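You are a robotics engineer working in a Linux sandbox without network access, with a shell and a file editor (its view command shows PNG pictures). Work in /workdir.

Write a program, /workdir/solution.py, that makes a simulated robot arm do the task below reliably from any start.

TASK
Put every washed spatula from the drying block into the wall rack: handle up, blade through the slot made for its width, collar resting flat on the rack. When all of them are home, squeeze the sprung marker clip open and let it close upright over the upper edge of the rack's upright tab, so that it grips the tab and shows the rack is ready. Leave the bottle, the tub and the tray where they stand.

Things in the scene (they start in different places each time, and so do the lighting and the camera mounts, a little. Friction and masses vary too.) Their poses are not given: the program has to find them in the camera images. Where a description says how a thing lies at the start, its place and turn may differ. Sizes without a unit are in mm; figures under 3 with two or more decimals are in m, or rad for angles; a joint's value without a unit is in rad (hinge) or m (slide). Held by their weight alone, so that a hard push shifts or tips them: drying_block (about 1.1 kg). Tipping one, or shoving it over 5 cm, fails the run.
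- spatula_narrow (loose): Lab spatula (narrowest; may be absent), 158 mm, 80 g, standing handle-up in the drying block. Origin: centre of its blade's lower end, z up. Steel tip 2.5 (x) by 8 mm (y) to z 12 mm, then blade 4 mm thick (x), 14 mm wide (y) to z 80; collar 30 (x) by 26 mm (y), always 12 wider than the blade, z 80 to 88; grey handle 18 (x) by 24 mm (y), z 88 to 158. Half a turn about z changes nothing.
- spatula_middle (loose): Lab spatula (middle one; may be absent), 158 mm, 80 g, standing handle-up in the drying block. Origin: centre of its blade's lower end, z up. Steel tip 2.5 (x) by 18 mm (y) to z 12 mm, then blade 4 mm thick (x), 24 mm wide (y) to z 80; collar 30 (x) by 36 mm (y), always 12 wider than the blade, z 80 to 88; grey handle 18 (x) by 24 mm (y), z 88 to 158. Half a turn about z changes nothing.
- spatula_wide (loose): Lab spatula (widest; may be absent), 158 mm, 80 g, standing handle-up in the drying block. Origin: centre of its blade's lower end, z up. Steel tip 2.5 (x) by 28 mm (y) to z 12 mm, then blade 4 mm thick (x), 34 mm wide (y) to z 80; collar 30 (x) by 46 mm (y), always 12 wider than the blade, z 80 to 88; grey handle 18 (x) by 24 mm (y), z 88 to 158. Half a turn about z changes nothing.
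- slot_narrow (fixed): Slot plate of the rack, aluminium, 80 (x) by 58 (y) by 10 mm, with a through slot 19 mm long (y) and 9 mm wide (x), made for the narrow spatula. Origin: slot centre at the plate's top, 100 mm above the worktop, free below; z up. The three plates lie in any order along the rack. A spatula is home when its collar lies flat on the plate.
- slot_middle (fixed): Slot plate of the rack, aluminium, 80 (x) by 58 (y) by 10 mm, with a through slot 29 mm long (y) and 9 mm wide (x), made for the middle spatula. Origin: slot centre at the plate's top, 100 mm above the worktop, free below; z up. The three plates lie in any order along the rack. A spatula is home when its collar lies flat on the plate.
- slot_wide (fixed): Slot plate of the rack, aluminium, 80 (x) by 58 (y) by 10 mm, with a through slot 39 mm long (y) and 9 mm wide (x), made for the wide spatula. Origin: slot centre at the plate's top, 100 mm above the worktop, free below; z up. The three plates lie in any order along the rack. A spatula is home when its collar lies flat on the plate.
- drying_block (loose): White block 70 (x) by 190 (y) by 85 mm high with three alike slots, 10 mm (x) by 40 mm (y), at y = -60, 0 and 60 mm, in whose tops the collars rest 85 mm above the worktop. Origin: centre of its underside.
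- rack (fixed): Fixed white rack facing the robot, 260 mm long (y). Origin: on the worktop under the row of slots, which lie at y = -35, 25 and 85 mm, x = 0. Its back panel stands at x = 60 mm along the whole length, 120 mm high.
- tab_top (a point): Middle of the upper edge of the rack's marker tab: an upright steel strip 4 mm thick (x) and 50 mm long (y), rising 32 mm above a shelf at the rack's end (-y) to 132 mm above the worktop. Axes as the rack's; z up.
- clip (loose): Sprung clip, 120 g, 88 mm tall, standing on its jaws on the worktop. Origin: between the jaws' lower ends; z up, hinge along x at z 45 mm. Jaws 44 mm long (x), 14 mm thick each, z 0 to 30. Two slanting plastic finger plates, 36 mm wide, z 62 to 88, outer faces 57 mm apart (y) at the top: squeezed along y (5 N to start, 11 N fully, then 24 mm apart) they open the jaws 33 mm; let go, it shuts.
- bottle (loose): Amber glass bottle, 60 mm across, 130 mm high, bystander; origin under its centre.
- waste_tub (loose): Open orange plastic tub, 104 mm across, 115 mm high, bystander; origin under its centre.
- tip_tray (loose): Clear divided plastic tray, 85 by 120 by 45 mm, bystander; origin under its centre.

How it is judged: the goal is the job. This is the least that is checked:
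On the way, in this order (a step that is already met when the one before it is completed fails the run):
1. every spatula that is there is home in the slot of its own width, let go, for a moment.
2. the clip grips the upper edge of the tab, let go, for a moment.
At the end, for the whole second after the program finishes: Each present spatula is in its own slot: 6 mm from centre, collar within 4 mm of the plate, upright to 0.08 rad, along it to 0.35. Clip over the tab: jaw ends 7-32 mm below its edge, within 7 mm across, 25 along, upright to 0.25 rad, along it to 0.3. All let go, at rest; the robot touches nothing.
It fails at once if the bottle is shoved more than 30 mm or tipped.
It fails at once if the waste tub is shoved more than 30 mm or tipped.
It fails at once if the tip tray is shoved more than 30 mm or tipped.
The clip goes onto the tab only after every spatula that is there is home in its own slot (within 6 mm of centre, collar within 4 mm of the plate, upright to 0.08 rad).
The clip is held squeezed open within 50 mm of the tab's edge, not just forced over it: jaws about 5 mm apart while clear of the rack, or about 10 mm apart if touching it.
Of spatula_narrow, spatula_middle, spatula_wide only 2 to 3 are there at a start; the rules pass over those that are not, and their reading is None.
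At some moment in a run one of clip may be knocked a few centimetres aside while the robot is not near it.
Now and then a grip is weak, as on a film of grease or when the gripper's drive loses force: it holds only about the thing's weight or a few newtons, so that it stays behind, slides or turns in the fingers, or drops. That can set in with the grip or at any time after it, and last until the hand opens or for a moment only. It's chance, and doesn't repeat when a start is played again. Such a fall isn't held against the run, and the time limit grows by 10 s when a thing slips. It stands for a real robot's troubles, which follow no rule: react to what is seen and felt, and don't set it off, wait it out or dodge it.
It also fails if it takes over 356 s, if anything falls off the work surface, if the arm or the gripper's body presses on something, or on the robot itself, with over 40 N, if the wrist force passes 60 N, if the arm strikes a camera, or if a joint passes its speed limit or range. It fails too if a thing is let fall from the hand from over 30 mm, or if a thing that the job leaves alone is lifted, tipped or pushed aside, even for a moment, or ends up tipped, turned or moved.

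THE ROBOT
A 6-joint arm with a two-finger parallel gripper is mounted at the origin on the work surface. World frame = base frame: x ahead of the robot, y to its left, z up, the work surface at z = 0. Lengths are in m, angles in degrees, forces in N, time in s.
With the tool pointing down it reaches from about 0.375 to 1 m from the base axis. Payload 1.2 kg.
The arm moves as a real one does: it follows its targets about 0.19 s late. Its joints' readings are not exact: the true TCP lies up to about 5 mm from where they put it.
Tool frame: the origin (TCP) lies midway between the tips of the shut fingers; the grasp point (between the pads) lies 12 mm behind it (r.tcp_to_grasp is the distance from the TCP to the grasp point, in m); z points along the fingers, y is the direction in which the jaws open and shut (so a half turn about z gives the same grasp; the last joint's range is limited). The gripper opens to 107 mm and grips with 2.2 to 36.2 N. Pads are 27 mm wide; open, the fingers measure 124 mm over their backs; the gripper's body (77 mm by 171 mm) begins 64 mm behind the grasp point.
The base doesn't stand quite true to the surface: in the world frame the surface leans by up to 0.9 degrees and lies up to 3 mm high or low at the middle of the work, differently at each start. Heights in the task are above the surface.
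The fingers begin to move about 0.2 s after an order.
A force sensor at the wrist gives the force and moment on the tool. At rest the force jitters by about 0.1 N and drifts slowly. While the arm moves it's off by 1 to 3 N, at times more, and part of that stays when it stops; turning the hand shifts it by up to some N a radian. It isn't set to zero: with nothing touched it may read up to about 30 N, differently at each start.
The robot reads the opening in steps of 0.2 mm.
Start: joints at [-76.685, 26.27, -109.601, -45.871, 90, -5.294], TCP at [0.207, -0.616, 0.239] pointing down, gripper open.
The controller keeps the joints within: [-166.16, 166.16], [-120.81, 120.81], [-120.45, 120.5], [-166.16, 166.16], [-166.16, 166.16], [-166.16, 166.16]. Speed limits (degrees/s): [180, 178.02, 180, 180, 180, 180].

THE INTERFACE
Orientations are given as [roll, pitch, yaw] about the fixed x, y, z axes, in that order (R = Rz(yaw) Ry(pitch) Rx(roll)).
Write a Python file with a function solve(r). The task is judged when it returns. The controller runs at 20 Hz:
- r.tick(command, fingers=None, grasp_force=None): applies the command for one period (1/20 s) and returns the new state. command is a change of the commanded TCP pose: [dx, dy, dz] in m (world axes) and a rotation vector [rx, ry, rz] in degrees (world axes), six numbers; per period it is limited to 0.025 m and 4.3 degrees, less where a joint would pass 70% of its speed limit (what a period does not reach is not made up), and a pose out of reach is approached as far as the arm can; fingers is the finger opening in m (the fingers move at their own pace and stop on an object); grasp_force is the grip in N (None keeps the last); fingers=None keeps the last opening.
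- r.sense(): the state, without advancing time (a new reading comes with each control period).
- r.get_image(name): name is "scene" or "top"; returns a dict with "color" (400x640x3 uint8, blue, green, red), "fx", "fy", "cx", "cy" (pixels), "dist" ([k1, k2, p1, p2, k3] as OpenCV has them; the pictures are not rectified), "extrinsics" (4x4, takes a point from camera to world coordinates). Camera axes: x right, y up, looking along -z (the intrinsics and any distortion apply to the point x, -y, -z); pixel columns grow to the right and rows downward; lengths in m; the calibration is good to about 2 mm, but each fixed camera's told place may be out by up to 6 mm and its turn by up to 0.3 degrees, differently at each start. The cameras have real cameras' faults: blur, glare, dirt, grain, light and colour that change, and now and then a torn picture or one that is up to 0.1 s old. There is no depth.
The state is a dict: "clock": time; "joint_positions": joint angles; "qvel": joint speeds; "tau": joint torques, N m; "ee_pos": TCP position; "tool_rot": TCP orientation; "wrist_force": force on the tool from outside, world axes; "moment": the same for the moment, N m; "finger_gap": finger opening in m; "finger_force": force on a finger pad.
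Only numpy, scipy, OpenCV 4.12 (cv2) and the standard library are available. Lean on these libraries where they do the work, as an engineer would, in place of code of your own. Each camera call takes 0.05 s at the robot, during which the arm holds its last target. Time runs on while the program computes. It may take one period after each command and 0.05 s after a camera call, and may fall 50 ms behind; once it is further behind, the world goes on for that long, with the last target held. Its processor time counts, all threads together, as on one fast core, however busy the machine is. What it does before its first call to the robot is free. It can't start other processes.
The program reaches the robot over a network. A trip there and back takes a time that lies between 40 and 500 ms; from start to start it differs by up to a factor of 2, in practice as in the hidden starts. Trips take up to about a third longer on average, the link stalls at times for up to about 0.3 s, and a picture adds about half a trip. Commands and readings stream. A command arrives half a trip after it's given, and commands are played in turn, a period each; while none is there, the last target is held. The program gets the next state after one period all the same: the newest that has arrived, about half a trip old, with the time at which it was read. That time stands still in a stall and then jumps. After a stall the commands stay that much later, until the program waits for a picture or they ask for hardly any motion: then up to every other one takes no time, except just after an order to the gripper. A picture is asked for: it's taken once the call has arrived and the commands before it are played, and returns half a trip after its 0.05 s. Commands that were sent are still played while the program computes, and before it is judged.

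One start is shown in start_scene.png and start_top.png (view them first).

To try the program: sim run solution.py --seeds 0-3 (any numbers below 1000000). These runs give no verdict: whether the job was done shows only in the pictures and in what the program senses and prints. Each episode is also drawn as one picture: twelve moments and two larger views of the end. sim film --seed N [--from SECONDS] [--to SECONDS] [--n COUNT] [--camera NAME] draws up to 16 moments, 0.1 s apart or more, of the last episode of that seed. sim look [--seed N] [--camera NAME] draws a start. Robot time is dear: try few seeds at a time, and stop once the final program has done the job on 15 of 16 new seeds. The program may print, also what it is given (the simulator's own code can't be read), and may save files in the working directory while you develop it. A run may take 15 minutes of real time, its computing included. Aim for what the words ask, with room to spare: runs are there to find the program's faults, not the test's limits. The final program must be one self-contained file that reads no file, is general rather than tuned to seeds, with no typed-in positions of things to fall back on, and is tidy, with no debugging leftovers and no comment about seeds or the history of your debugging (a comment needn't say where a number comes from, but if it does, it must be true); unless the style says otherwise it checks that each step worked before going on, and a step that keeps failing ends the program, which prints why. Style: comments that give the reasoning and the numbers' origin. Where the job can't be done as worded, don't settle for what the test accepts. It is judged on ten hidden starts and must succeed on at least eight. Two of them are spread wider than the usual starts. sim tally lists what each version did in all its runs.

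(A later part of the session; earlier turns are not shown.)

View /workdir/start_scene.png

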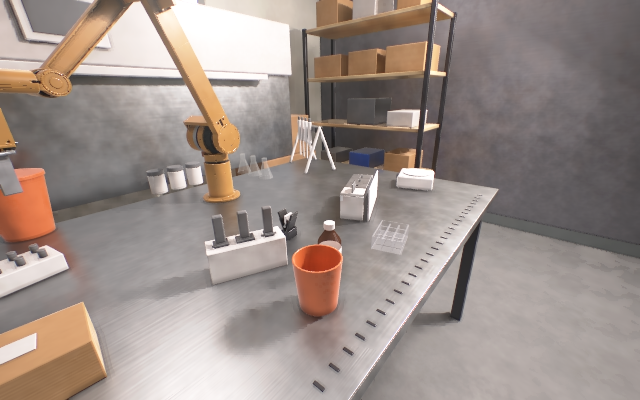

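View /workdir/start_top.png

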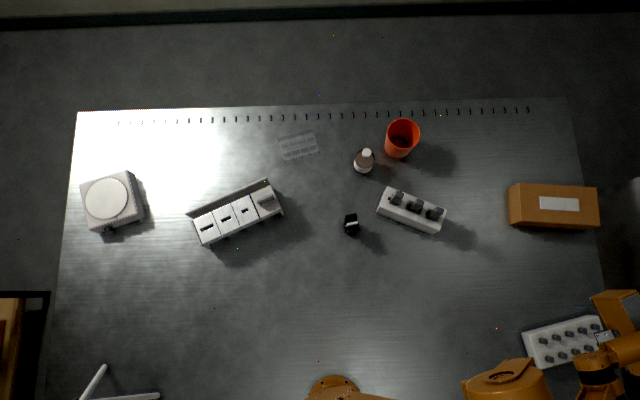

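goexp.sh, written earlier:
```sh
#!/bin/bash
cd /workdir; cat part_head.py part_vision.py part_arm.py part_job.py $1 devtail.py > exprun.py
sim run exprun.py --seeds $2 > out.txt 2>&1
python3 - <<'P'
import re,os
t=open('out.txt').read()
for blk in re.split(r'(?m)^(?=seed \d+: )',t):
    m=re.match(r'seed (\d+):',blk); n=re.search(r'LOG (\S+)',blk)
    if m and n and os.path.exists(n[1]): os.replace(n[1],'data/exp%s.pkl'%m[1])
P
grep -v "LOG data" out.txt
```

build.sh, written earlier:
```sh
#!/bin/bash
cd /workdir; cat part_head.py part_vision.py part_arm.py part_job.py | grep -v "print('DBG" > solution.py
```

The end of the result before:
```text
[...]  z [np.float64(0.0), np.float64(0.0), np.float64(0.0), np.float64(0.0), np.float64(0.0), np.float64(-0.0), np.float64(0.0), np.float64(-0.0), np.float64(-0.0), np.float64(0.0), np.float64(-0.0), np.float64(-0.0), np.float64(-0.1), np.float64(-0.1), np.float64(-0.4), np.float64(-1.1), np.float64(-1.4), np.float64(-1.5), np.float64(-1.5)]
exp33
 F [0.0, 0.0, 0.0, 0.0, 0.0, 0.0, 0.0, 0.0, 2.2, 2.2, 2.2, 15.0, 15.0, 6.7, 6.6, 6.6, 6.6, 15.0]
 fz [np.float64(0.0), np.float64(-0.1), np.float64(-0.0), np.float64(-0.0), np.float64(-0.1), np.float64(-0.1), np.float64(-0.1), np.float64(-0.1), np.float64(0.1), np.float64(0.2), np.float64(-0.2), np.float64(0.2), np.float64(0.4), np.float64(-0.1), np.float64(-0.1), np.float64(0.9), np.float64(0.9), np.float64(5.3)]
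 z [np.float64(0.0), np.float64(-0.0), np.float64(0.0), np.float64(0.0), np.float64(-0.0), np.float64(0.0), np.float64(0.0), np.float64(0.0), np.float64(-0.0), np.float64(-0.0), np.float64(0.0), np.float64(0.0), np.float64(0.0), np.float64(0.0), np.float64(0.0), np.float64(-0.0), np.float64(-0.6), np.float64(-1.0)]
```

```bash
cd /workdir && sed -i 's/# over 27 with a share over 0.6, a lying one under 24 with a share under 0.45./# over 27 with a share over 0.5, a lying one under 25 with a share under 0.45./' part_vision.py && ./build.sh && python3 -m pyflakes solution.py; awk 'length>120{print FILENAME": "FNR": "length}' solution.py; grep -n -i -E "seed|dbg|debug" solution.py; md5sum solution.py; sim run solution.py --seeds 100-107 | tee fin1.txt | cut -c1-170; python3 ends.py $(seq 100 107)
```

View /workdir/v0.png

```text
dbbd26bfe346d6c687a8e05f876d8be0  solution.py
seed 100: ran (179.15 s, 2.27 s of it while the program computed)
  peaks (forces smoothed over 0.04 s; joint_speed as a share of its limit): {'wrist_N': 14.89, 'joint_speed': 0.42}
  printed:
     13.0 s  the block holds ('middle', None, 'wide'), the plates are ('narrow', 'wide', 'middle')
     39.0 s  the rack is [-0.2  7.9 -0. ] mm from where it was seen
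     86.8 s  the middle spatula is home
    130.5 s  the wide spatula is home
    177.7 s  done: the spatulas are home and the clip is on the tab
seed 101: ran (191.23 s, 2.15 s of it while the program computed)
  peaks (forces smoothed over 0.04 s; joint_speed as a share of its limit): {'wrist_N': 27.66, 'joint_speed': 0.42}
  printed:
     15.5 s  the block holds ('wide', 'middle', None), the plates are ('wide', 'middle', 'narrow')
     43.8 s  the rack is [-4.2  0.9 -5.4] mm from where it was seen
     93.3 s  the middle spatula is home
    139.1 s  the wide spatula is home
    189.7 s  done: the spatulas are home and the clip is on the tab
seed 102: ran (261.08 s, 2.29 s of it while the program computed)
  peaks (forces smoothed over 0.04 s; joint_speed as a share of its limit): {'wrist_N': 19.0, 'joint_speed': 0.41}
  printed:
     16.1 s  the block holds ('wide', 'narrow', 'middle'), the plates are ('wide', 'middle', 'narrow')
     47.8 s  the rack is [-8.2 -4.9 -0.2] mm from where it was seen
     74.5 s  the grip is weak; gripping anew
    106.3 s  the narrow spatula is home
    154.0 s  the middle spatula is home
    176.2 s  the grip is weak; gripping anew
    207.5 s  the wide spatula is home
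    259.5 s  done: the spatulas are home and the clip is on the tab
seed 103: ran (230.75 s, 2.29 s of it while the program computed)
  peaks (forces smoothed over 0.04 s; joint_speed as a share of its limit): {'wrist_N': 14.71, 'joint_speed': 0.43}
  printed:
     13.7 s  the block holds ('narrow', 'middle', 'wide'), the plates are ('wide', 'middle', 'narrow')
     43.8 s  the rack is [ -2.  -10.3  -2. ] mm from where it was seen
     91.4 s  the narrow spatula is home
    136.2 s  the middle spatula is home
    180.9 s  the wide spatula is home
    229.3 s  done: the spatulas are home and the clip is on the tab
seed 104: ran (241.07 s, 2.38 s of it while the program computed)
  peaks (forces smoothed over 0.04 s; joint_speed as a share of its limit): {'wrist_N': 15.71, 'joint_speed': 0.41}
  printed:
     14.6 s  the block holds ('wide', 'narrow', 'middle'), the plates are ('wide', 'narrow', 'middle')
     42.0 s  the rack is [ 4.3 -1.9  1.9] mm from where it was seen
     91.5 s  the middle spatula is home
    137.2 s  the narrow spatula is home
    159.1 s  the grip is weak; gripping anew
    189.3 s  the wide spatula is home
    239.6 s  done: the spatulas are home and the clip is on the tab
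seed 105: ran (201.11 s, 2.02 s of it while the program computed)
  peaks (forces smoothed over 0.04 s; joint_speed as a share of its limit): {'wrist_N': 29.5, 'joint_speed': 0.42}
  printed:
     15.4 s  the block holds (None, 'wide', 'narrow'), the plates are ('narrow', 'wide', 'middle')
     46.4 s  the rack is [-11.5  -7.9   3.5] mm from where it was seen
     96.6 s  the wide spatula is home
    118.2 s  the grip is weak; gripping anew
    148.8 s  the narrow spatula is home
    199.5 s  done: the spatulas are home and the clip is on the tab
seed 106: ran (236.65 s, 2.3 s of it while the program computed)
  peaks (forces smoothed over 0.04 s; joint_speed as a share of its limit): {'wrist_N': 14.05, 'joint_speed': 0.43}
  printed:
     14.2 s  the block holds ('wide', 'narrow', 'middle'), the plates are ('narrow', 'wide', 'middle')
     41.0 s  the rack is [-2.9  4.7  1.5] mm from where it was seen
     91.0 s  the middle spatula is home
    135.9 s  the wide spatula is home
    156.6 s  the grip is weak; gripping anew
    186.6 s  the narrow spatula is home
    235.2 s  done: the spatulas are home and the clip is on the tab
seed 107: ran (191.69 s, 2.31 s of it while the program computed)
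  peaks (forces smoothed over 0.04 s; joint_speed as a share of its limit): {'wrist_N': 13.44, 'joint_speed': 0.41}
  printed:
     14.6 s  the block holds ('narrow', 'middle', None), the plates are ('middle', 'narrow', 'wide')
     45.2 s  the rack is [-1.5  7.9 -2.2] mm from where it was seen
     94.6 s  the narrow spatula is home
    140.7 s  the middle spatula is home
    190.2 s  done: the spatulas are home and the clip is on the tab
seed 100 drawn, picture: /workdir/pics/film_67_100.png
seed 101 drawn, picture: /workdir/pics/film_67_101.png
seed 102 drawn, picture: /workdir/pics/film_67_102.png
seed 103 drawn, picture: /workdir/pics/film_67_103.png
seed 104 drawn, picture: /workdir/pics/film_67_104.png
seed 105 drawn, picture: /workdir/pics/film_67_105.png
seed 106 drawn, picture: /workdir/pics/film_67_106.png
seed 107 drawn, picture: /workdir/pics/film_67_107.png
8 run
```

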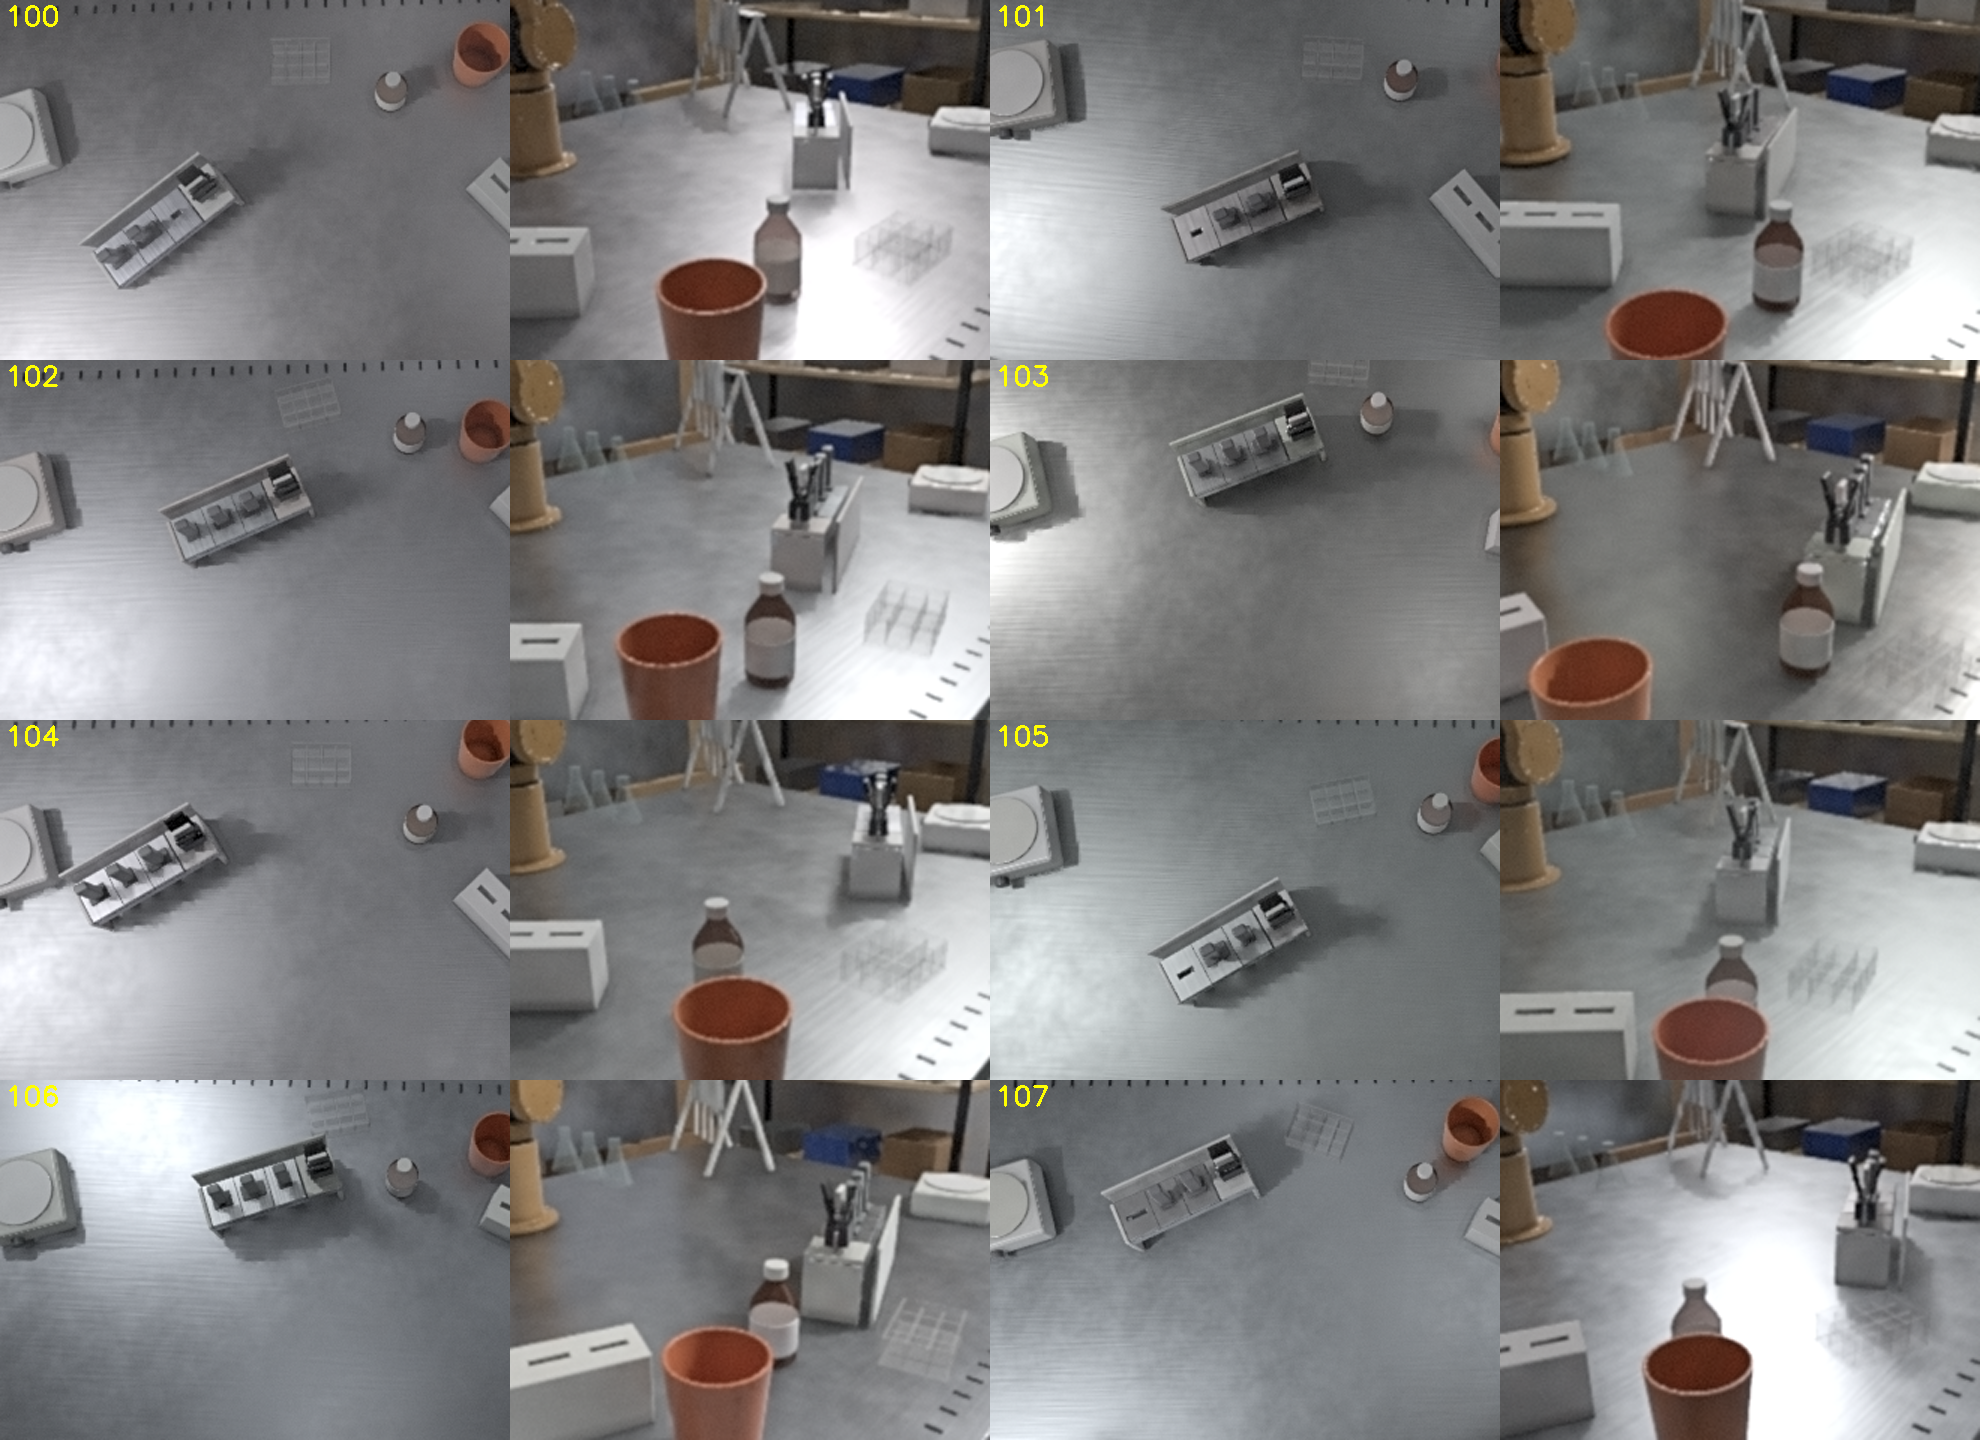

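```bash
cd /workdir && sim run solution.py --seeds 108-115 | tee fin2.txt | cut -c1-170; python3 ends.py $(seq 108 115); sim tally | tail -7
```

View /workdir/v0.png

```text
seed 108: ran (183.67 s, 2.08 s of it while the program computed)
  peaks (forces smoothed over 0.04 s; joint_speed as a share of its limit): {'wrist_N': 17.83, 'joint_speed': 0.41}
  printed:
     13.5 s  the block holds ('narrow', 'middle', None), the plates are ('wide', 'middle', 'narrow')
     39.7 s  the rack is [-3.8  2.6  2.3] mm from where it was seen
     88.6 s  the narrow spatula is home
    133.9 s  the middle spatula is home
    182.2 s  done: the spatulas are home and the clip is on the tab
seed 109: ran (233.77 s, 2.17 s of it while the program computed)
  peaks (forces smoothed over 0.04 s; joint_speed as a share of its limit): {'wrist_N': 21.16, 'joint_speed': 0.42}
  printed:
     15.0 s  the block holds ('narrow', 'middle', 'wide'), the plates are ('wide', 'middle', 'narrow')
     43.0 s  the rack is [-1.3  8.7 -2.5] mm from where it was seen
     92.2 s  the narrow spatula is home
    137.8 s  the middle spatula is home
    182.7 s  the wide spatula is home
    232.2 s  done: the spatulas are home and the clip is on the tab
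seed 110: ran (229.88 s, 2.16 s of it while the program computed)
  peaks (forces smoothed over 0.04 s; joint_speed as a share of its limit): {'wrist_N': 15.67, 'joint_speed': 0.42}
  printed:
     14.0 s  the block holds ('wide', 'narrow', 'middle'), the plates are ('middle', 'wide', 'narrow')
     40.7 s  the rack is [8.3 0.6 0.3] mm from where it was seen
     89.1 s  the narrow spatula is home
    134.3 s  the wide spatula is home
    178.3 s  the middle spatula is home
    228.3 s  done: the spatulas are home and the clip is on the tab
seed 111: ran (240.37 s, 2.3 s of it while the program computed)
  peaks (forces smoothed over 0.04 s; joint_speed as a share of its limit): {'wrist_N': 17.05, 'joint_speed': 0.4}
  printed:
     15.5 s  the block holds ('wide', 'middle', 'narrow'), the plates are ('wide', 'middle', 'narrow')
     43.6 s  the rack is [-3.   8.   0.2] mm from where it was seen
     93.6 s  the narrow spatula is home
    140.3 s  the middle spatula is home
    187.0 s  the wide spatula is home
    238.8 s  done: the spatulas are home and the clip is on the tab
seed 112: ran (214.77 s, 5.53 s of it while the program computed)
  peaks (forces smoothed over 0.04 s; joint_speed as a share of its limit): {'wrist_N': 30.97, 'joint_speed': 0.41}
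  printed:
     16.0 s  the block holds ('wide', None, 'middle'), the plates are ('middle', 'wide', 'narrow')
     44.3 s  the rack is [-3.6 -7.6 -4.6] mm from where it was seen
     95.1 s  the wide spatula is home
    125.5 s  the grip is weak; gripping anew
    156.1 s  the middle spatula is home
    206.6 s  the last look shows the job unfinished; looking again
    Stopped: the clip is nowhere to be seen
seed 113: ran (190.96 s, 2.31 s of it while the program computed)
  peaks (forces smoothed over 0.04 s; joint_speed as a share of its limit): {'wrist_N': 23.39, 'joint_speed': 0.41}
  printed:
     15.4 s  the block holds (None, 'wide', 'narrow'), the plates are ('middle', 'narrow', 'wide')
     42.0 s  the rack is [-9.  -2.2  3.5] mm from where it was seen
     92.2 s  the wide spatula is home
    137.9 s  the narrow spatula is home
    189.4 s  done: the spatulas are home and the clip is on the tab
seed 114: ran (314.97 s, 12.92 s of it while the program computed)
  peaks (forces smoothed over 0.04 s; joint_speed as a share of its limit): {'wrist_N': 19.57, 'joint_speed': 0.41}
  printed:
     14.1 s  the block holds ('middle', 'narrow', 'wide'), the plates are ('middle', 'wide', 'narrow')
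     41.2 s  the rack is [ 0.1  6.7 -3.6] mm from where it was seen
     89.5 s  the narrow spatula is home
    109.6 s  the grip is weak; gripping anew
    138.8 s  the wide spatula is home
    182.7 s  the middle spatula is home
    188.9 s  a spatula is not home after all; looking again
    191.9 s  picking up the wide spatula
    208.8 s  there is nothing between the fingers; looking again
    216.6 s  picking up the wide spatula
    233.4 s  there is nothing between the fingers; looking again
    241.0 s  picking up the wide spatula
    257.9 s  there is nothing between the fingers; looking again
    265.3 s  picking up the wide spatula
    282.0 s  there is nothing between the fingers; looking again
    289.3 s  picking up the wide spatula
    306.2 s  there is nothing between the fingers; looking again
    Stopped: too many steps have gone wrong
seed 115: ran (238.85 s, 2.29 s of it while the program computed)
  peaks (forces smoothed over 0.04 s; joint_speed as a share of its limit): {'wrist_N': 20.67, 'joint_speed': 0.41}
  printed:
     15.8 s  the block holds ('wide', 'middle', 'narrow'), the plates are ('narrow', 'wide', 'middle')
     44.2 s  the rack is [-2.1 -1.1 -2.1] mm from where it was seen
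     94.0 s  the middle spatula is home
    140.6 s  the wide spatula is home
    186.1 s  the narrow spatula is home
    237.3 s  done: the spatulas are home and the clip is on the tab
seed 108 drawn, picture: /workdir/pics/film_75_108.png
seed 109 drawn, picture: /workdir/pics/film_75_109.png
seed 110 drawn, picture: /workdir/pics/film_75_110.png
seed 111 drawn, picture: /workdir/pics/film_75_111.png
seed 112 drawn, picture: /workdir/pics/film_75_112.png
seed 113 drawn, picture: /workdir/pics/film_75_113.png
seed 114 drawn, picture: /workdir/pics/film_75_114.png
seed 115 drawn, picture: /workdir/pics/film_75_115.png
8 run
version 10, exprun.py: 4 runs, on seeds 13-16; peak wrist force 23 N, highest fall 224 mm, largest shift of a thing to be left alone 14 mm
version 11, exprun.py: 3 runs, on seeds 19-21; peak wrist force 33 N, highest fall 219 mm, largest shift of a thing to be left alone 4 mm
version 12, exprun.py: 4 runs, on seeds 13-16; peak wrist force 25 N, highest fall 160 mm, largest shift of a thing to be left alone 15 mm
version 13, devrun.py: 4 runs, on seeds 30-33; peak wrist force 23 N, highest fall 0 mm, largest shift of a thing to be left alone 1 mm
version 14, exprun.py: 3 runs, on seeds 20,30,33; peak wrist force 31 N, highest fall 0 mm, largest shift of a thing to be left alone 3 mm
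version 15, exprun.py: 2 runs, on seeds 30,33; peak wrist force 18 N, highest fall 1 mm, largest shift of a thing to be left alone 0 mm
version 16, solution.py as it stands: 16 runs, on seeds 100-115; peak wrist force 31 N, highest fall 0 mm, largest shift of a thing to be left alone 0 mm
```

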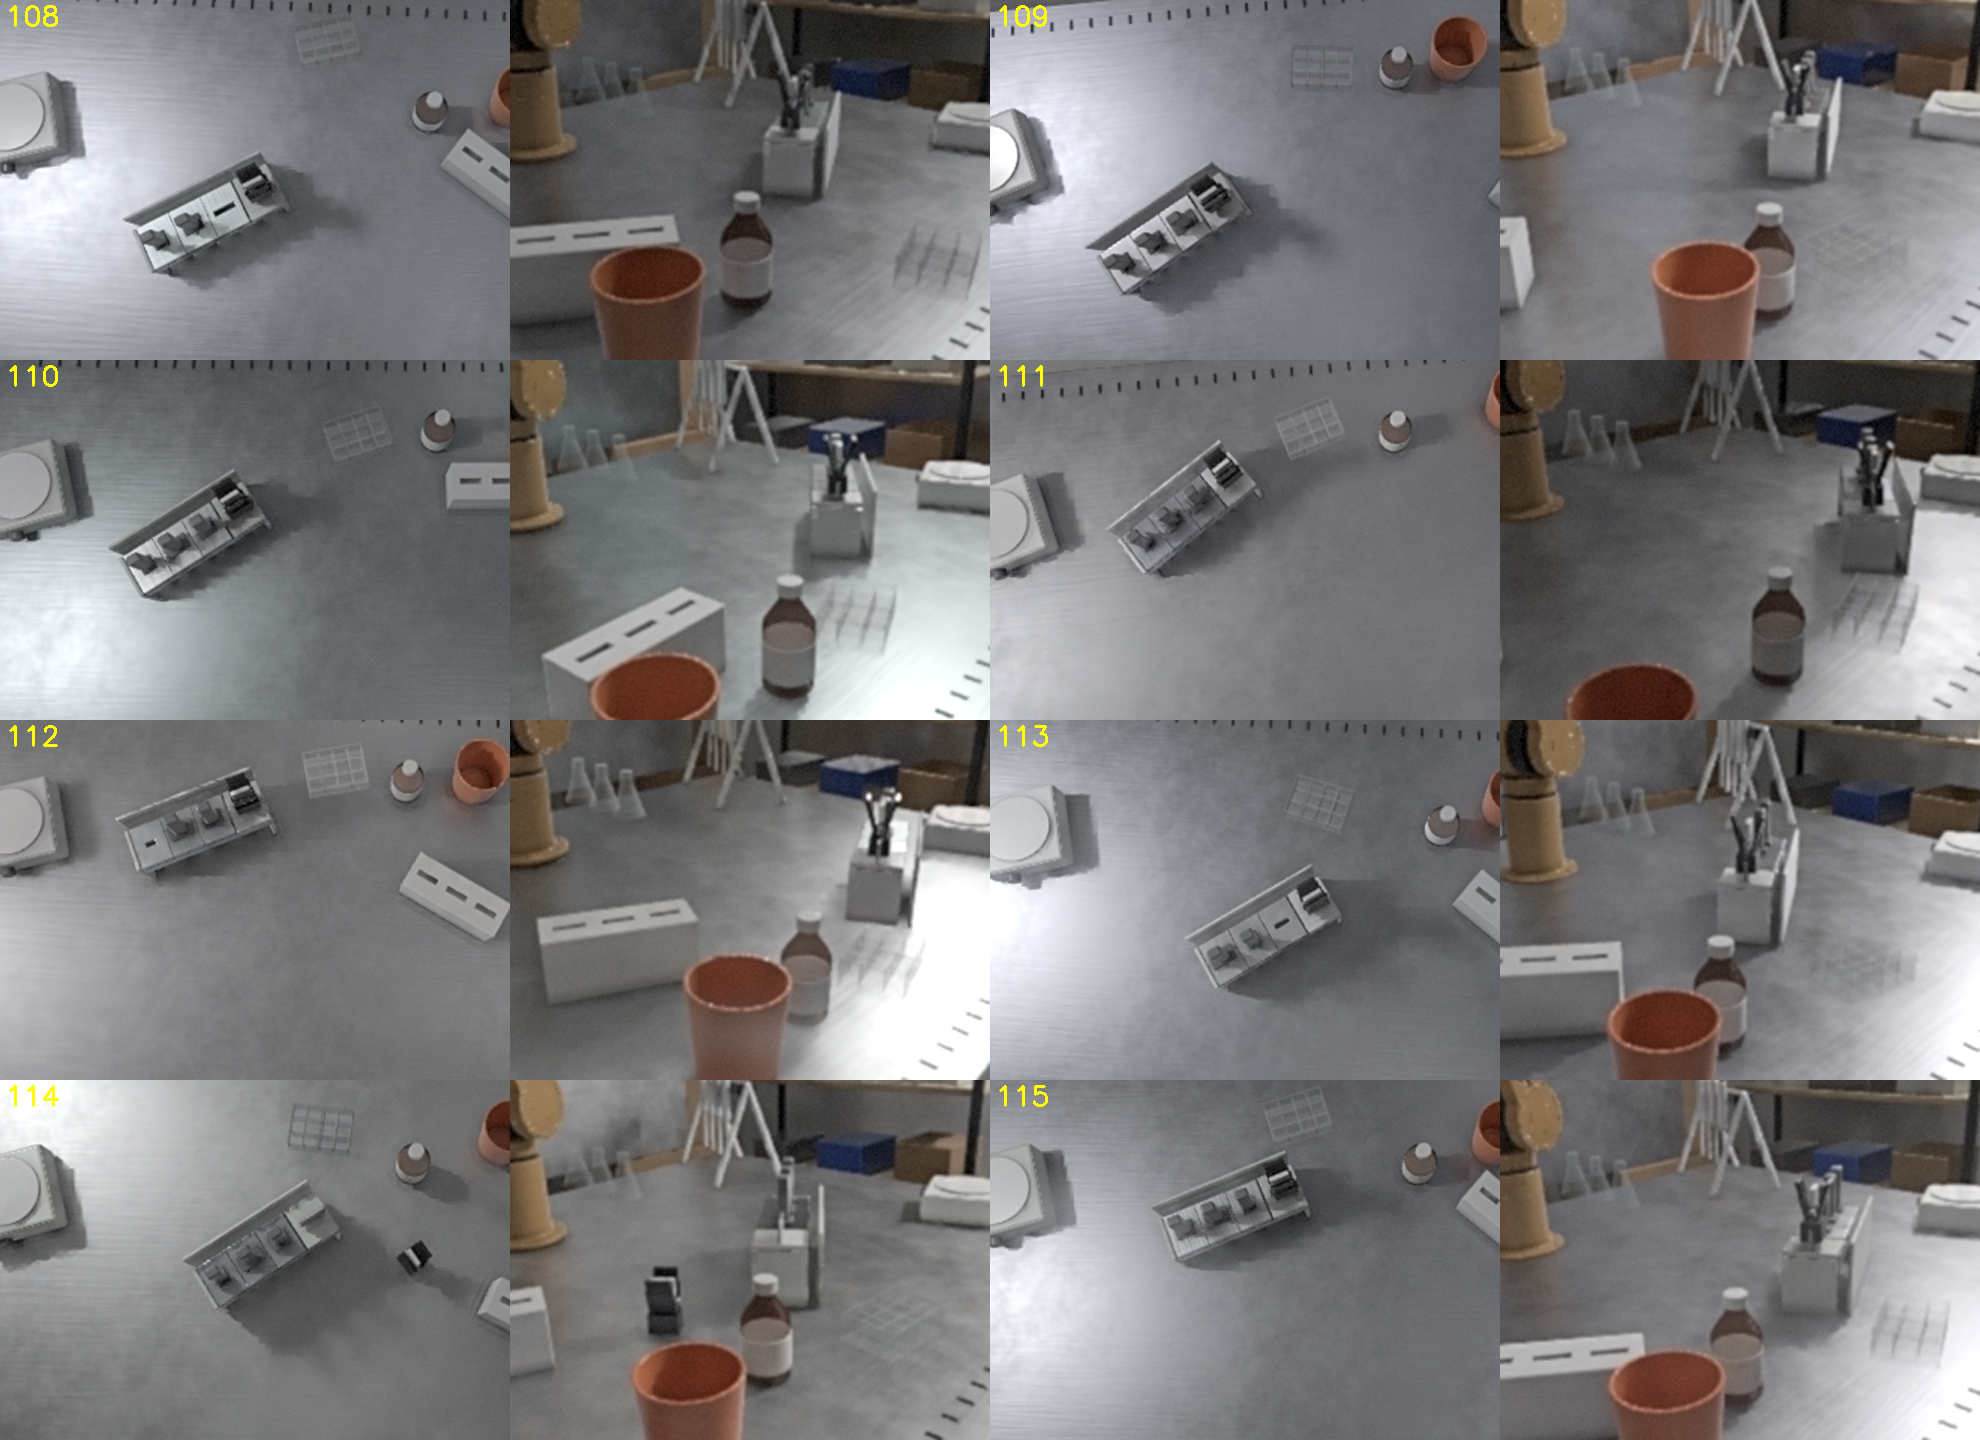

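```bash
cd /workdir && cp solution.py solution_v16.py && cat > exp_cap.py <<'P'

_ts=Job.take_stock
def ts(self):
    top=_ts(self); self.arm.look('scene',4); self.n=getattr(self,'n',0)+1
    if self.missing() or self.n==2:
        if self.clip_tried: self.clip_is_on(top)
        raise Failure('captured')
    return top
Job.take_stock=ts
P
./goexp.sh exp_cap.py 112,114 | grep -E "seed|stock|clip on|Stopped|DBG 0"
```

```text
seed 112: ran (197.72 s, 2.21 s of it while the program computed)
    DBG 0.26 [0.617 0.323 0.453] [ 0.52  -0.162 -0.495] 20.0 [43.40190031]
    DBG stock [True, True, False] [False, False, False]
    DBG stock [True, True, False] [False, False, False]
    DBG clip on 0.7 4.8 -0.032 0.7
    Stopped: captured
seed 114: ran (202.31 s, 2.47 s of it while the program computed)
    DBG 0.19 [0.505 0.184 0.603] [ 0.393 -0.312 -0.462] 20.0 [50.6990772]
    DBG stock [True, False, True] [False, False, False]
    Stopped: captured
seed 112 drawn, picture: /workdir/pics/film_77_112.png
seed 114 drawn, picture: /workdir/pics/film_77_114.png
```

```bash
cd /workdir && cat > mk.py <<'P'
from tl import *
import glob
def f(n):
    L,I=pickle.load(open('data/%s.pkl'%n,'rb')); T=[(x[0],x[2]) for x in I if x[1]=='top']; S=[x[2] for x in I if x[1]=='scene']
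    ts=sorted(set(t for t,_ in T)); V=[View([i for u,i in T if u==t]) for t in ts]
    rk,bk=search_rack_and_block(V[0]); rk,o,_=fit_rack(V[0],rk); bk,sh,c=fit_block(V[0],View(S[:5]),bk)
    return n,dict(V=V,ts=ts,rk=rk,order=min(o,key=o.get),bk=bk,sh=sh,fill=min(c,key=c.get))
from multiprocessing import Pool
N=['run%d'%i for i in [*range(1,13),30,31,32,33]]+['exp%d'%i for i in (112,114,20,30,33,14,13,15,16,19,21)]
pickle.dump(dict(Pool(4).map(f,N)),open('data/views.pkl','wb'))
P
OMP_NUM_THREADS=1 python3 mk.py; cat > t5.py <<'P'
from tl import *
D=pickle.load(open('data/views.pkl','rb')); R=[]
def show(v,parts):
    m=Matcher(v,parts); r=m.residual(parts).reshape(m.shape); d=(m.detail*m.seen).reshape(m.shape); h,w=m.shape
    g=v.grey[m.low[1]:m.low[1]+h,m.low[0]:m.low[0]+w]
    im=cv2.resize(np.hstack([g*255/g.max(),d*35+128,(r+d)*35+128]),None,fx=3.6,fy=3.6,interpolation=2); o=np.zeros((520,1900)); h,w=im.shape; o[:min(h,520),:min(w,1900)]=im[:520,:1900]; return o
d=D['exp114']; v=d['V'][1]; R+=[show(v,rack_model(d['rk'],d['order'],v.eye,d['order']))]
d=D['exp112']; v=d['V'][2]; w=np.append(place(d['rk'],[0,TAB_Y*MM,0])[:2],d['rk'][2]+np.pi/2)
R+=[show(v,rack_model(d['rk'],d['order'],v.eye,d['order'][:2])+moved(CLIP_RESTS[0].model(w,v.eye),UP*.112))]
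cv2.imwrite('v0.png',np.vstack(R).clip(0,255).astype(np.uint8))
for n,d in D.items():
  for k,v in enumerate(d['V'][:3]):
    kinds=[x if x in d['fill'] else None for x in d['order']]; mod=lambda f: rack_model(d['rk'],d['order'],v.eye,f)
    m=Matcher(v,mod(kinds)); c=m.cost(mod(kinds))
    print(n,k,round(c),[round(m.cost(mod([x if j!=i else None for j,x in enumerate(kinds)]))-c) for i in range(3) if kinds[i]],end='   ')
  print()
P
python3 t5.py
```

View /workdir/v0.png

```text
run1 0 925 [-81, -102, -53]   run1 1 932 [33, 16, 33]   run1 2 1013 [29, 13, 28]   
run2 0 895 [-49, -95, -93]   run2 1 993 [32, 40, 82]   run2 2 1160 [30, 37, 76]   
run3 0 859 [-90, -62]   run3 1 916 [41, 36]   run3 2 1080 [33, 33]   
run4 0 929 [-67, -111]   run4 1 998 [76, 87]   run4 2 1128 [64, 79]   
run5 0 930 [-132, -71, -97]   run5 1 991 [40, 79, 92]   run5 2 1163 [35, 74, 83]   
run6 0 1147 [-103, -66, -99]   run6 1 1312 [31, 32, 62]   run6 2 1412 [27, 27, 55]   
run7 0 677 [-51, -127]   run7 1 697 [41, 114]   run7 2 902 [40, 102]   
run8 0 1006 [-85, -91]   run8 1 1090 [53, 62]   run8 2 1277 [47, 55]   
run9 0 1000 [-127, -82, -26]   run9 1 1064 [38, 79, 51]   run9 2 1227 [31, 69, 44]   
run10 0 910 [-47, -96]   run10 1 984 [12, 49]   run10 2 1147 [10, 48]   
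run11 0 1060 [-80, -56, -34]   run11 1 1155 [80, 67, 34]   run11 2 1160 [59, 45, 19]   
run12 0 1209 [-79, -67]   run12 1 1236 [66, 60]   run12 2 1379 [58, 54]   
run30 0 771 [-71, -113]   run30 1 765 [118, 106]   run30 2 817 [115, 105]   
run31 0 998 [-45, -83, -100]   run31 1 1173 [30, 66, 66]   run31 2 1277 [28, 63, 66]   
run32 0 905 [-70, -135, -102]   run32 1 1023 [75, 111, 160]   run32 2 1126 [73, 110, 159]   
run33 0 674 [-67, -115]   run33 1 702 [39, 88]   run33 2 906 [37, 85]   
exp112 0 1009 [-82, -63]   exp112 1 1071 [34, 42]   exp112 2 1117 [31, 38]   
exp114 0 1132 [-51, -75, -53]   exp114 1 1229 [4, -1, 14]   
exp20 0 914 [-61, -137]   exp20 1 1049 [75, 116]   exp20 2 1204 [62, 119]   
exp30 0 771 [-71, -113]   exp30 1 756 [126, 104]   exp30 2 834 [118, 102]   
exp33 0 674 [-67, -115]   exp33 1 672 [43, 97]   exp33 2 667 [43, 96]   
exp14 0 953 [-62, -92, -129]   exp14 1 961 [-68, -96, -135]   exp14 2 941 [-65, -96, -124]   
exp13 0 891 [-106, -58, -105]   exp13 1 897 [-105, -57, -105]   exp13 2 900 [-105, -58, -105]   
exp15 0 953 [-99, -62, -90]   exp15 1 963 [-98, -62, -90]   exp15 2 948 [-99, -62, -90]   
exp16 0 892 [-77, -94, -105]   exp16 1 900 [-75, -93, -106]   exp16 2 901 [-76, -94, -106]   
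exp19 0 840 [-119, -145]   exp19 1 842 [-119, -144]   
exp21 0 983 [-95, -52]   exp21 1 1063 [-92, -50]
```

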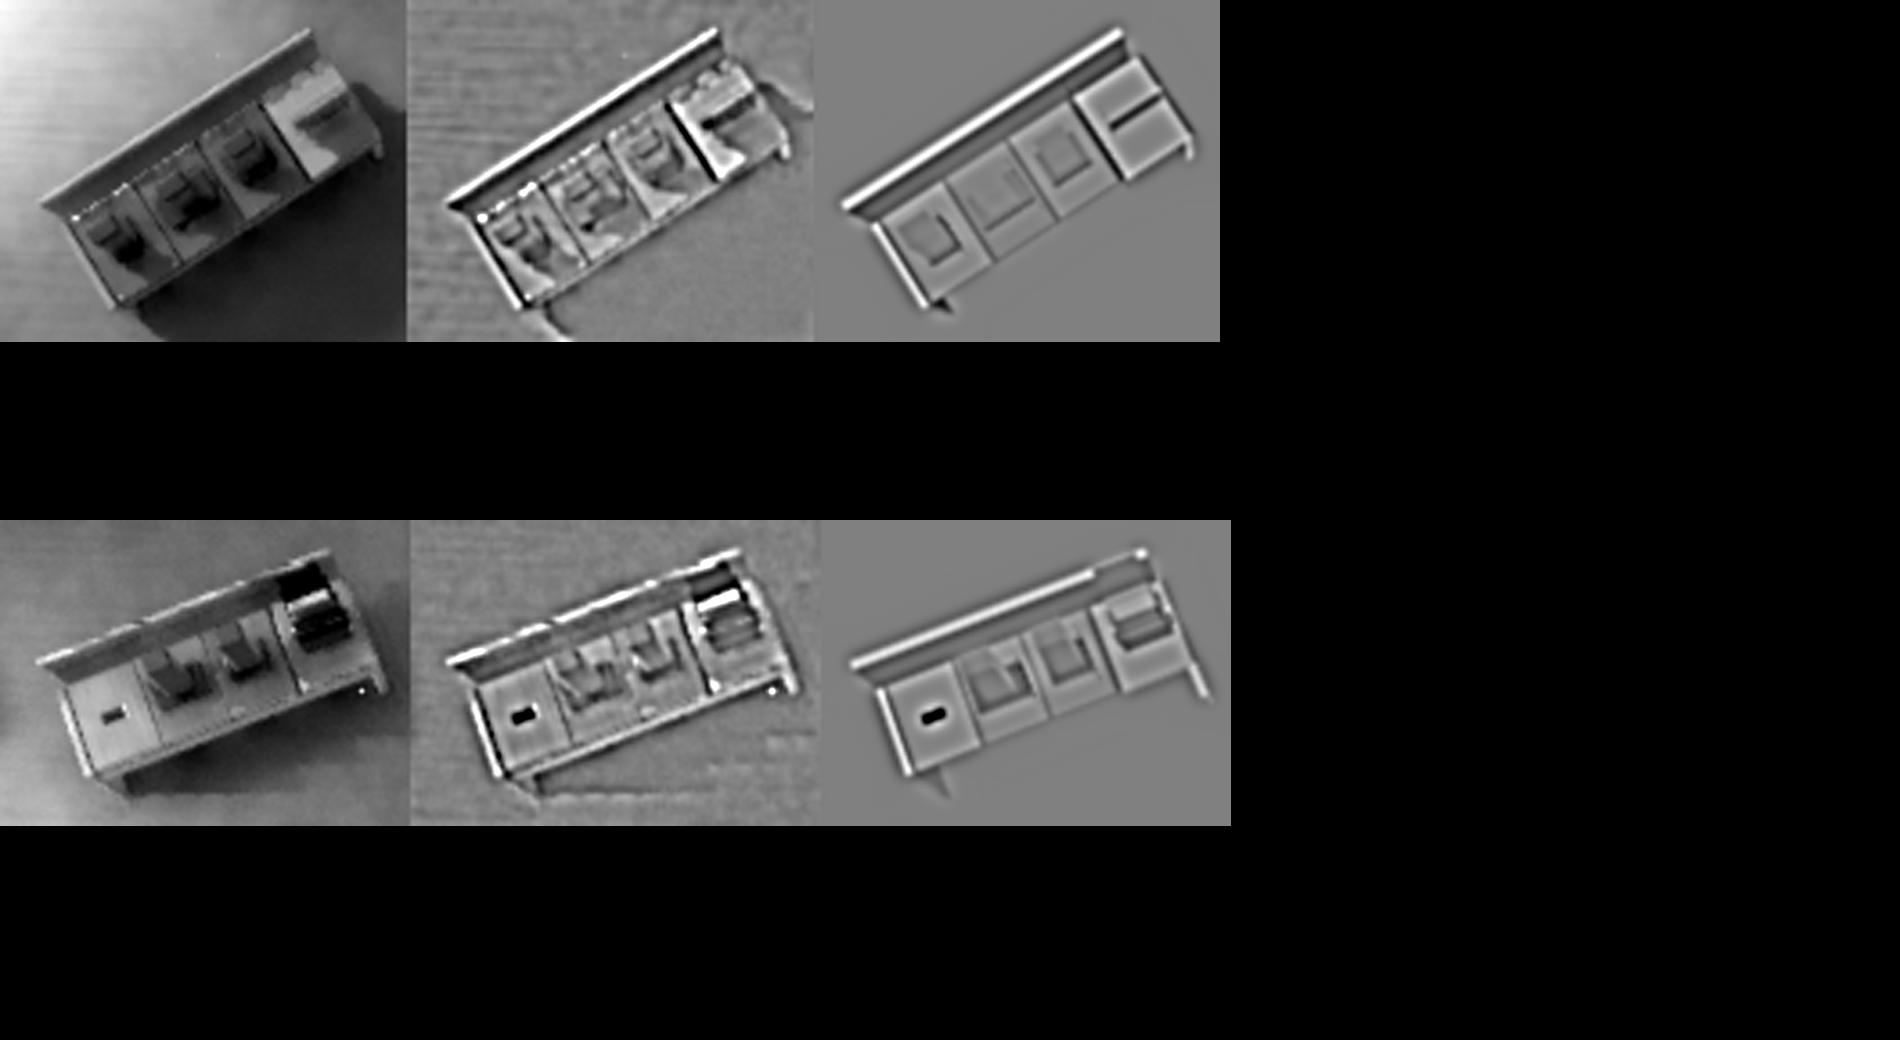

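```bash
cd /workdir && cat > t6.py <<'P'
from tl import *
import copy
D=pickle.load(open('data/views.pkl','rb'))
def likeness(top,before,parts):
    return np.corrcoef(Matcher(top,parts).detail,Matcher(before,parts).detail)[0,1]
E,O,B1,B0=[],[],[],[]
for n,d in D.items():
  full=n.startswith('run') or n in('exp112','exp114','exp30','exp33','exp20')
  for k,v in enumerate(d['V'][1:3]):
    for y,kind in zip(RACK_SLOTS,d['order']):
        (O if full and kind in d['fill'] else E).append(round(likeness(v,d['V'][0],placed(d['rk'],[box('slot',0,y,100,9,BLADES[kind]+5,0)])),2))
  if n in('exp19','exp21'): continue
  for k,v in enumerate(d['V'][:2]):
    mod=lambda f: block_model(d['bk'],d['sh'],f,v.eye); kinds=d['fill']; m=Matcher(v,mod(kinds)); 
    there=k==0 or not full
    base=kinds if there else [None]*3; c=m.cost(mod(base))
    (B1 if there else B0).extend(round(m.cost(mod([x if j!=i else (None if there else kinds[i]) for j,x in enumerate(base)]))-c) for i in range(3) if kinds[i])
print('empty',np.sort(E)); print('occ',np.sort(O)); print(np.sort(B1)[:8],np.sort(B0)[:8])
d=D['exp112']; im=cv2.imread('pics/film_75_112.png')[675:,:600]; v=copy.copy(d['V'][2]); g=cv2.resize(im,(533,400),interpolation=cv2.INTER_AREA).astype(np.float32).mean(2)
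r=cv2.matchTemplate(v.grey,g[100:300,100:400],cv2.TM_CCOEFF_NORMED); p=np.unravel_index(r.argmax(),r.shape); print(p,r.max())
v.grey=v.grey.copy(); v.grey[:,p[1]-100:p[1]-100+533]=g; d['V'].append(v)
for n,d in D.items():
  print(n,end=' ')
  for v in d['V'][1:]:
    if n in ('exp13','exp15','exp16','exp19','exp21') and v is not d['V'][1]: continue
    full=n.startswith('run') or n in('exp112','exp114','exp30','exp33','exp20')
    rack=rack_model(d['rk'],d['order'],v.eye,[x if full and x in d['fill'] else None for x in d['order']]); w=np.append(place(d['rk'],[0,TAB_Y*MM,0])[:2],d['rk'][2]+np.pi/2)
    clip=lambda pose: moved(CLIP_RESTS[0].model(pose,v.eye),UP*.112)
    m=Matcher(v,clip(w)); pose,cost=m.fit(lambda p:rack+clip(p),w,pose_steps(60))
    print('| %.2f'%(cost/m.cost(rack)),(local(w,pose)*1e3).round(),'%.2f L%.2f'%(pose[2]-w[2],likeness(v,d['V'][0],clip(w))),end=' ')
  print()
P
python3 t6.py
```

```text
empty [0.87 0.87 0.89 0.89 0.89 0.89 0.89 0.92 0.92 0.92 0.92 0.92 0.92 0.92 0.92 0.92 0.92 0.93 0.95 0.96 0.96 0.96 0.98 0.98 1.   1.   1.   1.   1.   1.   1.   1.   1.   1.   1.   1.   1.   1.   1.
 1.   1.   1.   1.   1.   1.   1.   1.   1.   1.   1.   1.   1.   1.   1.  ]
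occ [-0.01 -0.    0.    0.02  0.02  0.02  0.04  0.04  0.05  0.05  0.07  0.07  0.07  0.07  0.08  0.08  0.08  0.08  0.08  0.12  0.12  0.13  0.13  0.14  0.14  0.14  0.15  0.15  0.16  0.17  0.17  0.17  0.18
  0.18  0.18  0.19  0.2   0.2   0.2   0.2   0.2   0.21  0.21  0.21  0.22  0.23  0.23  0.23  0.23  0.23  0.25  0.26  0.26  0.27  0.29  0.29  0.29  0.29  0.29  0.29  0.3   0.31  0.31  0.31  0.31  0.32
  0.32  0.32  0.32  0.32  0.32  0.32  0.32  0.33  0.35  0.35  0.35  0.36  0.37  0.37  0.37  0.37  0.38  0.39  0.4   0.4   0.4   0.41  0.41  0.42  0.42  0.45  0.45  0.45  0.47  0.48  0.48  0.49  0.54]
[45 46 57 65 67 68 69 69] [21 38 47 51 52 52 52 55]
(np.int64(99), np.int64(155)) 0.9312542
run1 | 1.29 [-2.  2.] -0.04 L0.90 | 0.69 [ 0. -1.] 0.02 L0.69 
run2 | 1.42 [-1. -2.] 0.04 L0.89 | 0.53 [2. 1.] 0.02 L0.53 
run3 | 1.66 [-3. -1.] 0.11 L0.84 | 0.52 [-0.  0.] -0.01 L0.40 
run4 | 1.71 [-1. -0.] 0.04 L0.84 | 0.57 [1. 0.] 0.01 L0.48 
run5 | 1.33 [-1.  2.] 0.01 L0.85 | 0.60 [0. 1.] 0.02 L0.55 
run6 | 1.44 [-4.  0.] -0.06 L0.78 | 0.51 [-4.  1.] 0.03 L0.50 
run7 | 1.46 [-1. -2.] -0.03 L1.00 | 0.46 [-2.  1.] 0.03 L0.61 
run8 | 1.27 [-2. -2.] 0.04 L1.00 | 0.46 [-2.  1.] 0.01 L0.61 
run9 | 1.37 [-2. -0.] -0.02 L0.75 | 0.63 [1. 1.] 0.00 L0.37 
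run10 | 1.43 [-1.  0.] 0.01 L0.87 | 0.62 [-1.  2.] 0.01 L0.48 
run11 | 1.20 [-0. -3.] 0.02 L0.83 | 0.72 [-1.  2.] 0.02 L0.53 | 0.73 [-1.  2.] 0.02 L0.51 | 0.73 [-1.  2.] 0.03 L0.52 | 0.72 [-1.  2.] 0.02 L0.53 | 0.74 [-1.  2.] 0.03 L0.52 | 0.73 [-1.  2.] 0.02 L0.53 | 0.73 [-1.  2.] 0.03 L0.51 
run12 | 1.05 [-1. -4.] 0.07 L0.91 | 0.65 [1. 2.] 0.00 L0.61 
run30 | 1.21 [-2.  2.] -0.00 L0.82 | 0.75 [0. 3.] -0.01 L0.69 
run31 | 1.28 [-0.  0.] 0.06 L0.88 | 0.60 [0. 2.] 0.02 L0.50 
run32 | 1.29 [-1.  0.] -0.06 L0.79 | 0.83 [-3.  3.] -0.04 L0.57 
run33 | 3.07 [-1.  1.] 0.03 L1.00 | 0.55 [0. 1.] 0.02 L0.71 
exp112 | 1.27 [0. 2.] -0.02 L0.81 | 0.70 [1. 5.] -0.03 L0.56 | 0.75 [-0. -1.] -0.02 L0.22 
exp114 | 0.98 [-3.  0.] 0.06 L0.91 
exp20 | 1.17 [-4. -1.] -0.00 L0.81 | 0.53 [0. 1.] 0.01 L0.49 
exp30 | 1.22 [-2.  2.] -0.00 L0.83 | 0.77 [0. 2.] -0.00 L0.69 
exp33 | 3.06 [-1.  1.] 0.05 L1.00 | 3.07 [-1.  1.] 0.03 L1.00 | 3.07 [-1.  0.] 0.02 L1.00 | 0.63 [ 1. -2.] 0.01 L0.74 
exp14 | 1.49 [-0.  2.] 0.03 L1.00 | 1.49 [-1.  3.] 0.03 L1.00 | 1.48 [-1.  3.] 0.03 L1.00 | 0.57 [1. 1.] 0.00 L0.65 
exp13 | 1.28 [-1.  2.] -0.03 L1.00 
exp15 | 1.21 [-3.  2.] -0.01 L1.00 
exp16 | 1.33 [-2.  2.] -0.03 L1.00 
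exp19 | 1.41 [-1. -3.] 0.06 L1.00 
exp21 | 1.30 [-3.  0.] -0.05 L1.00
```

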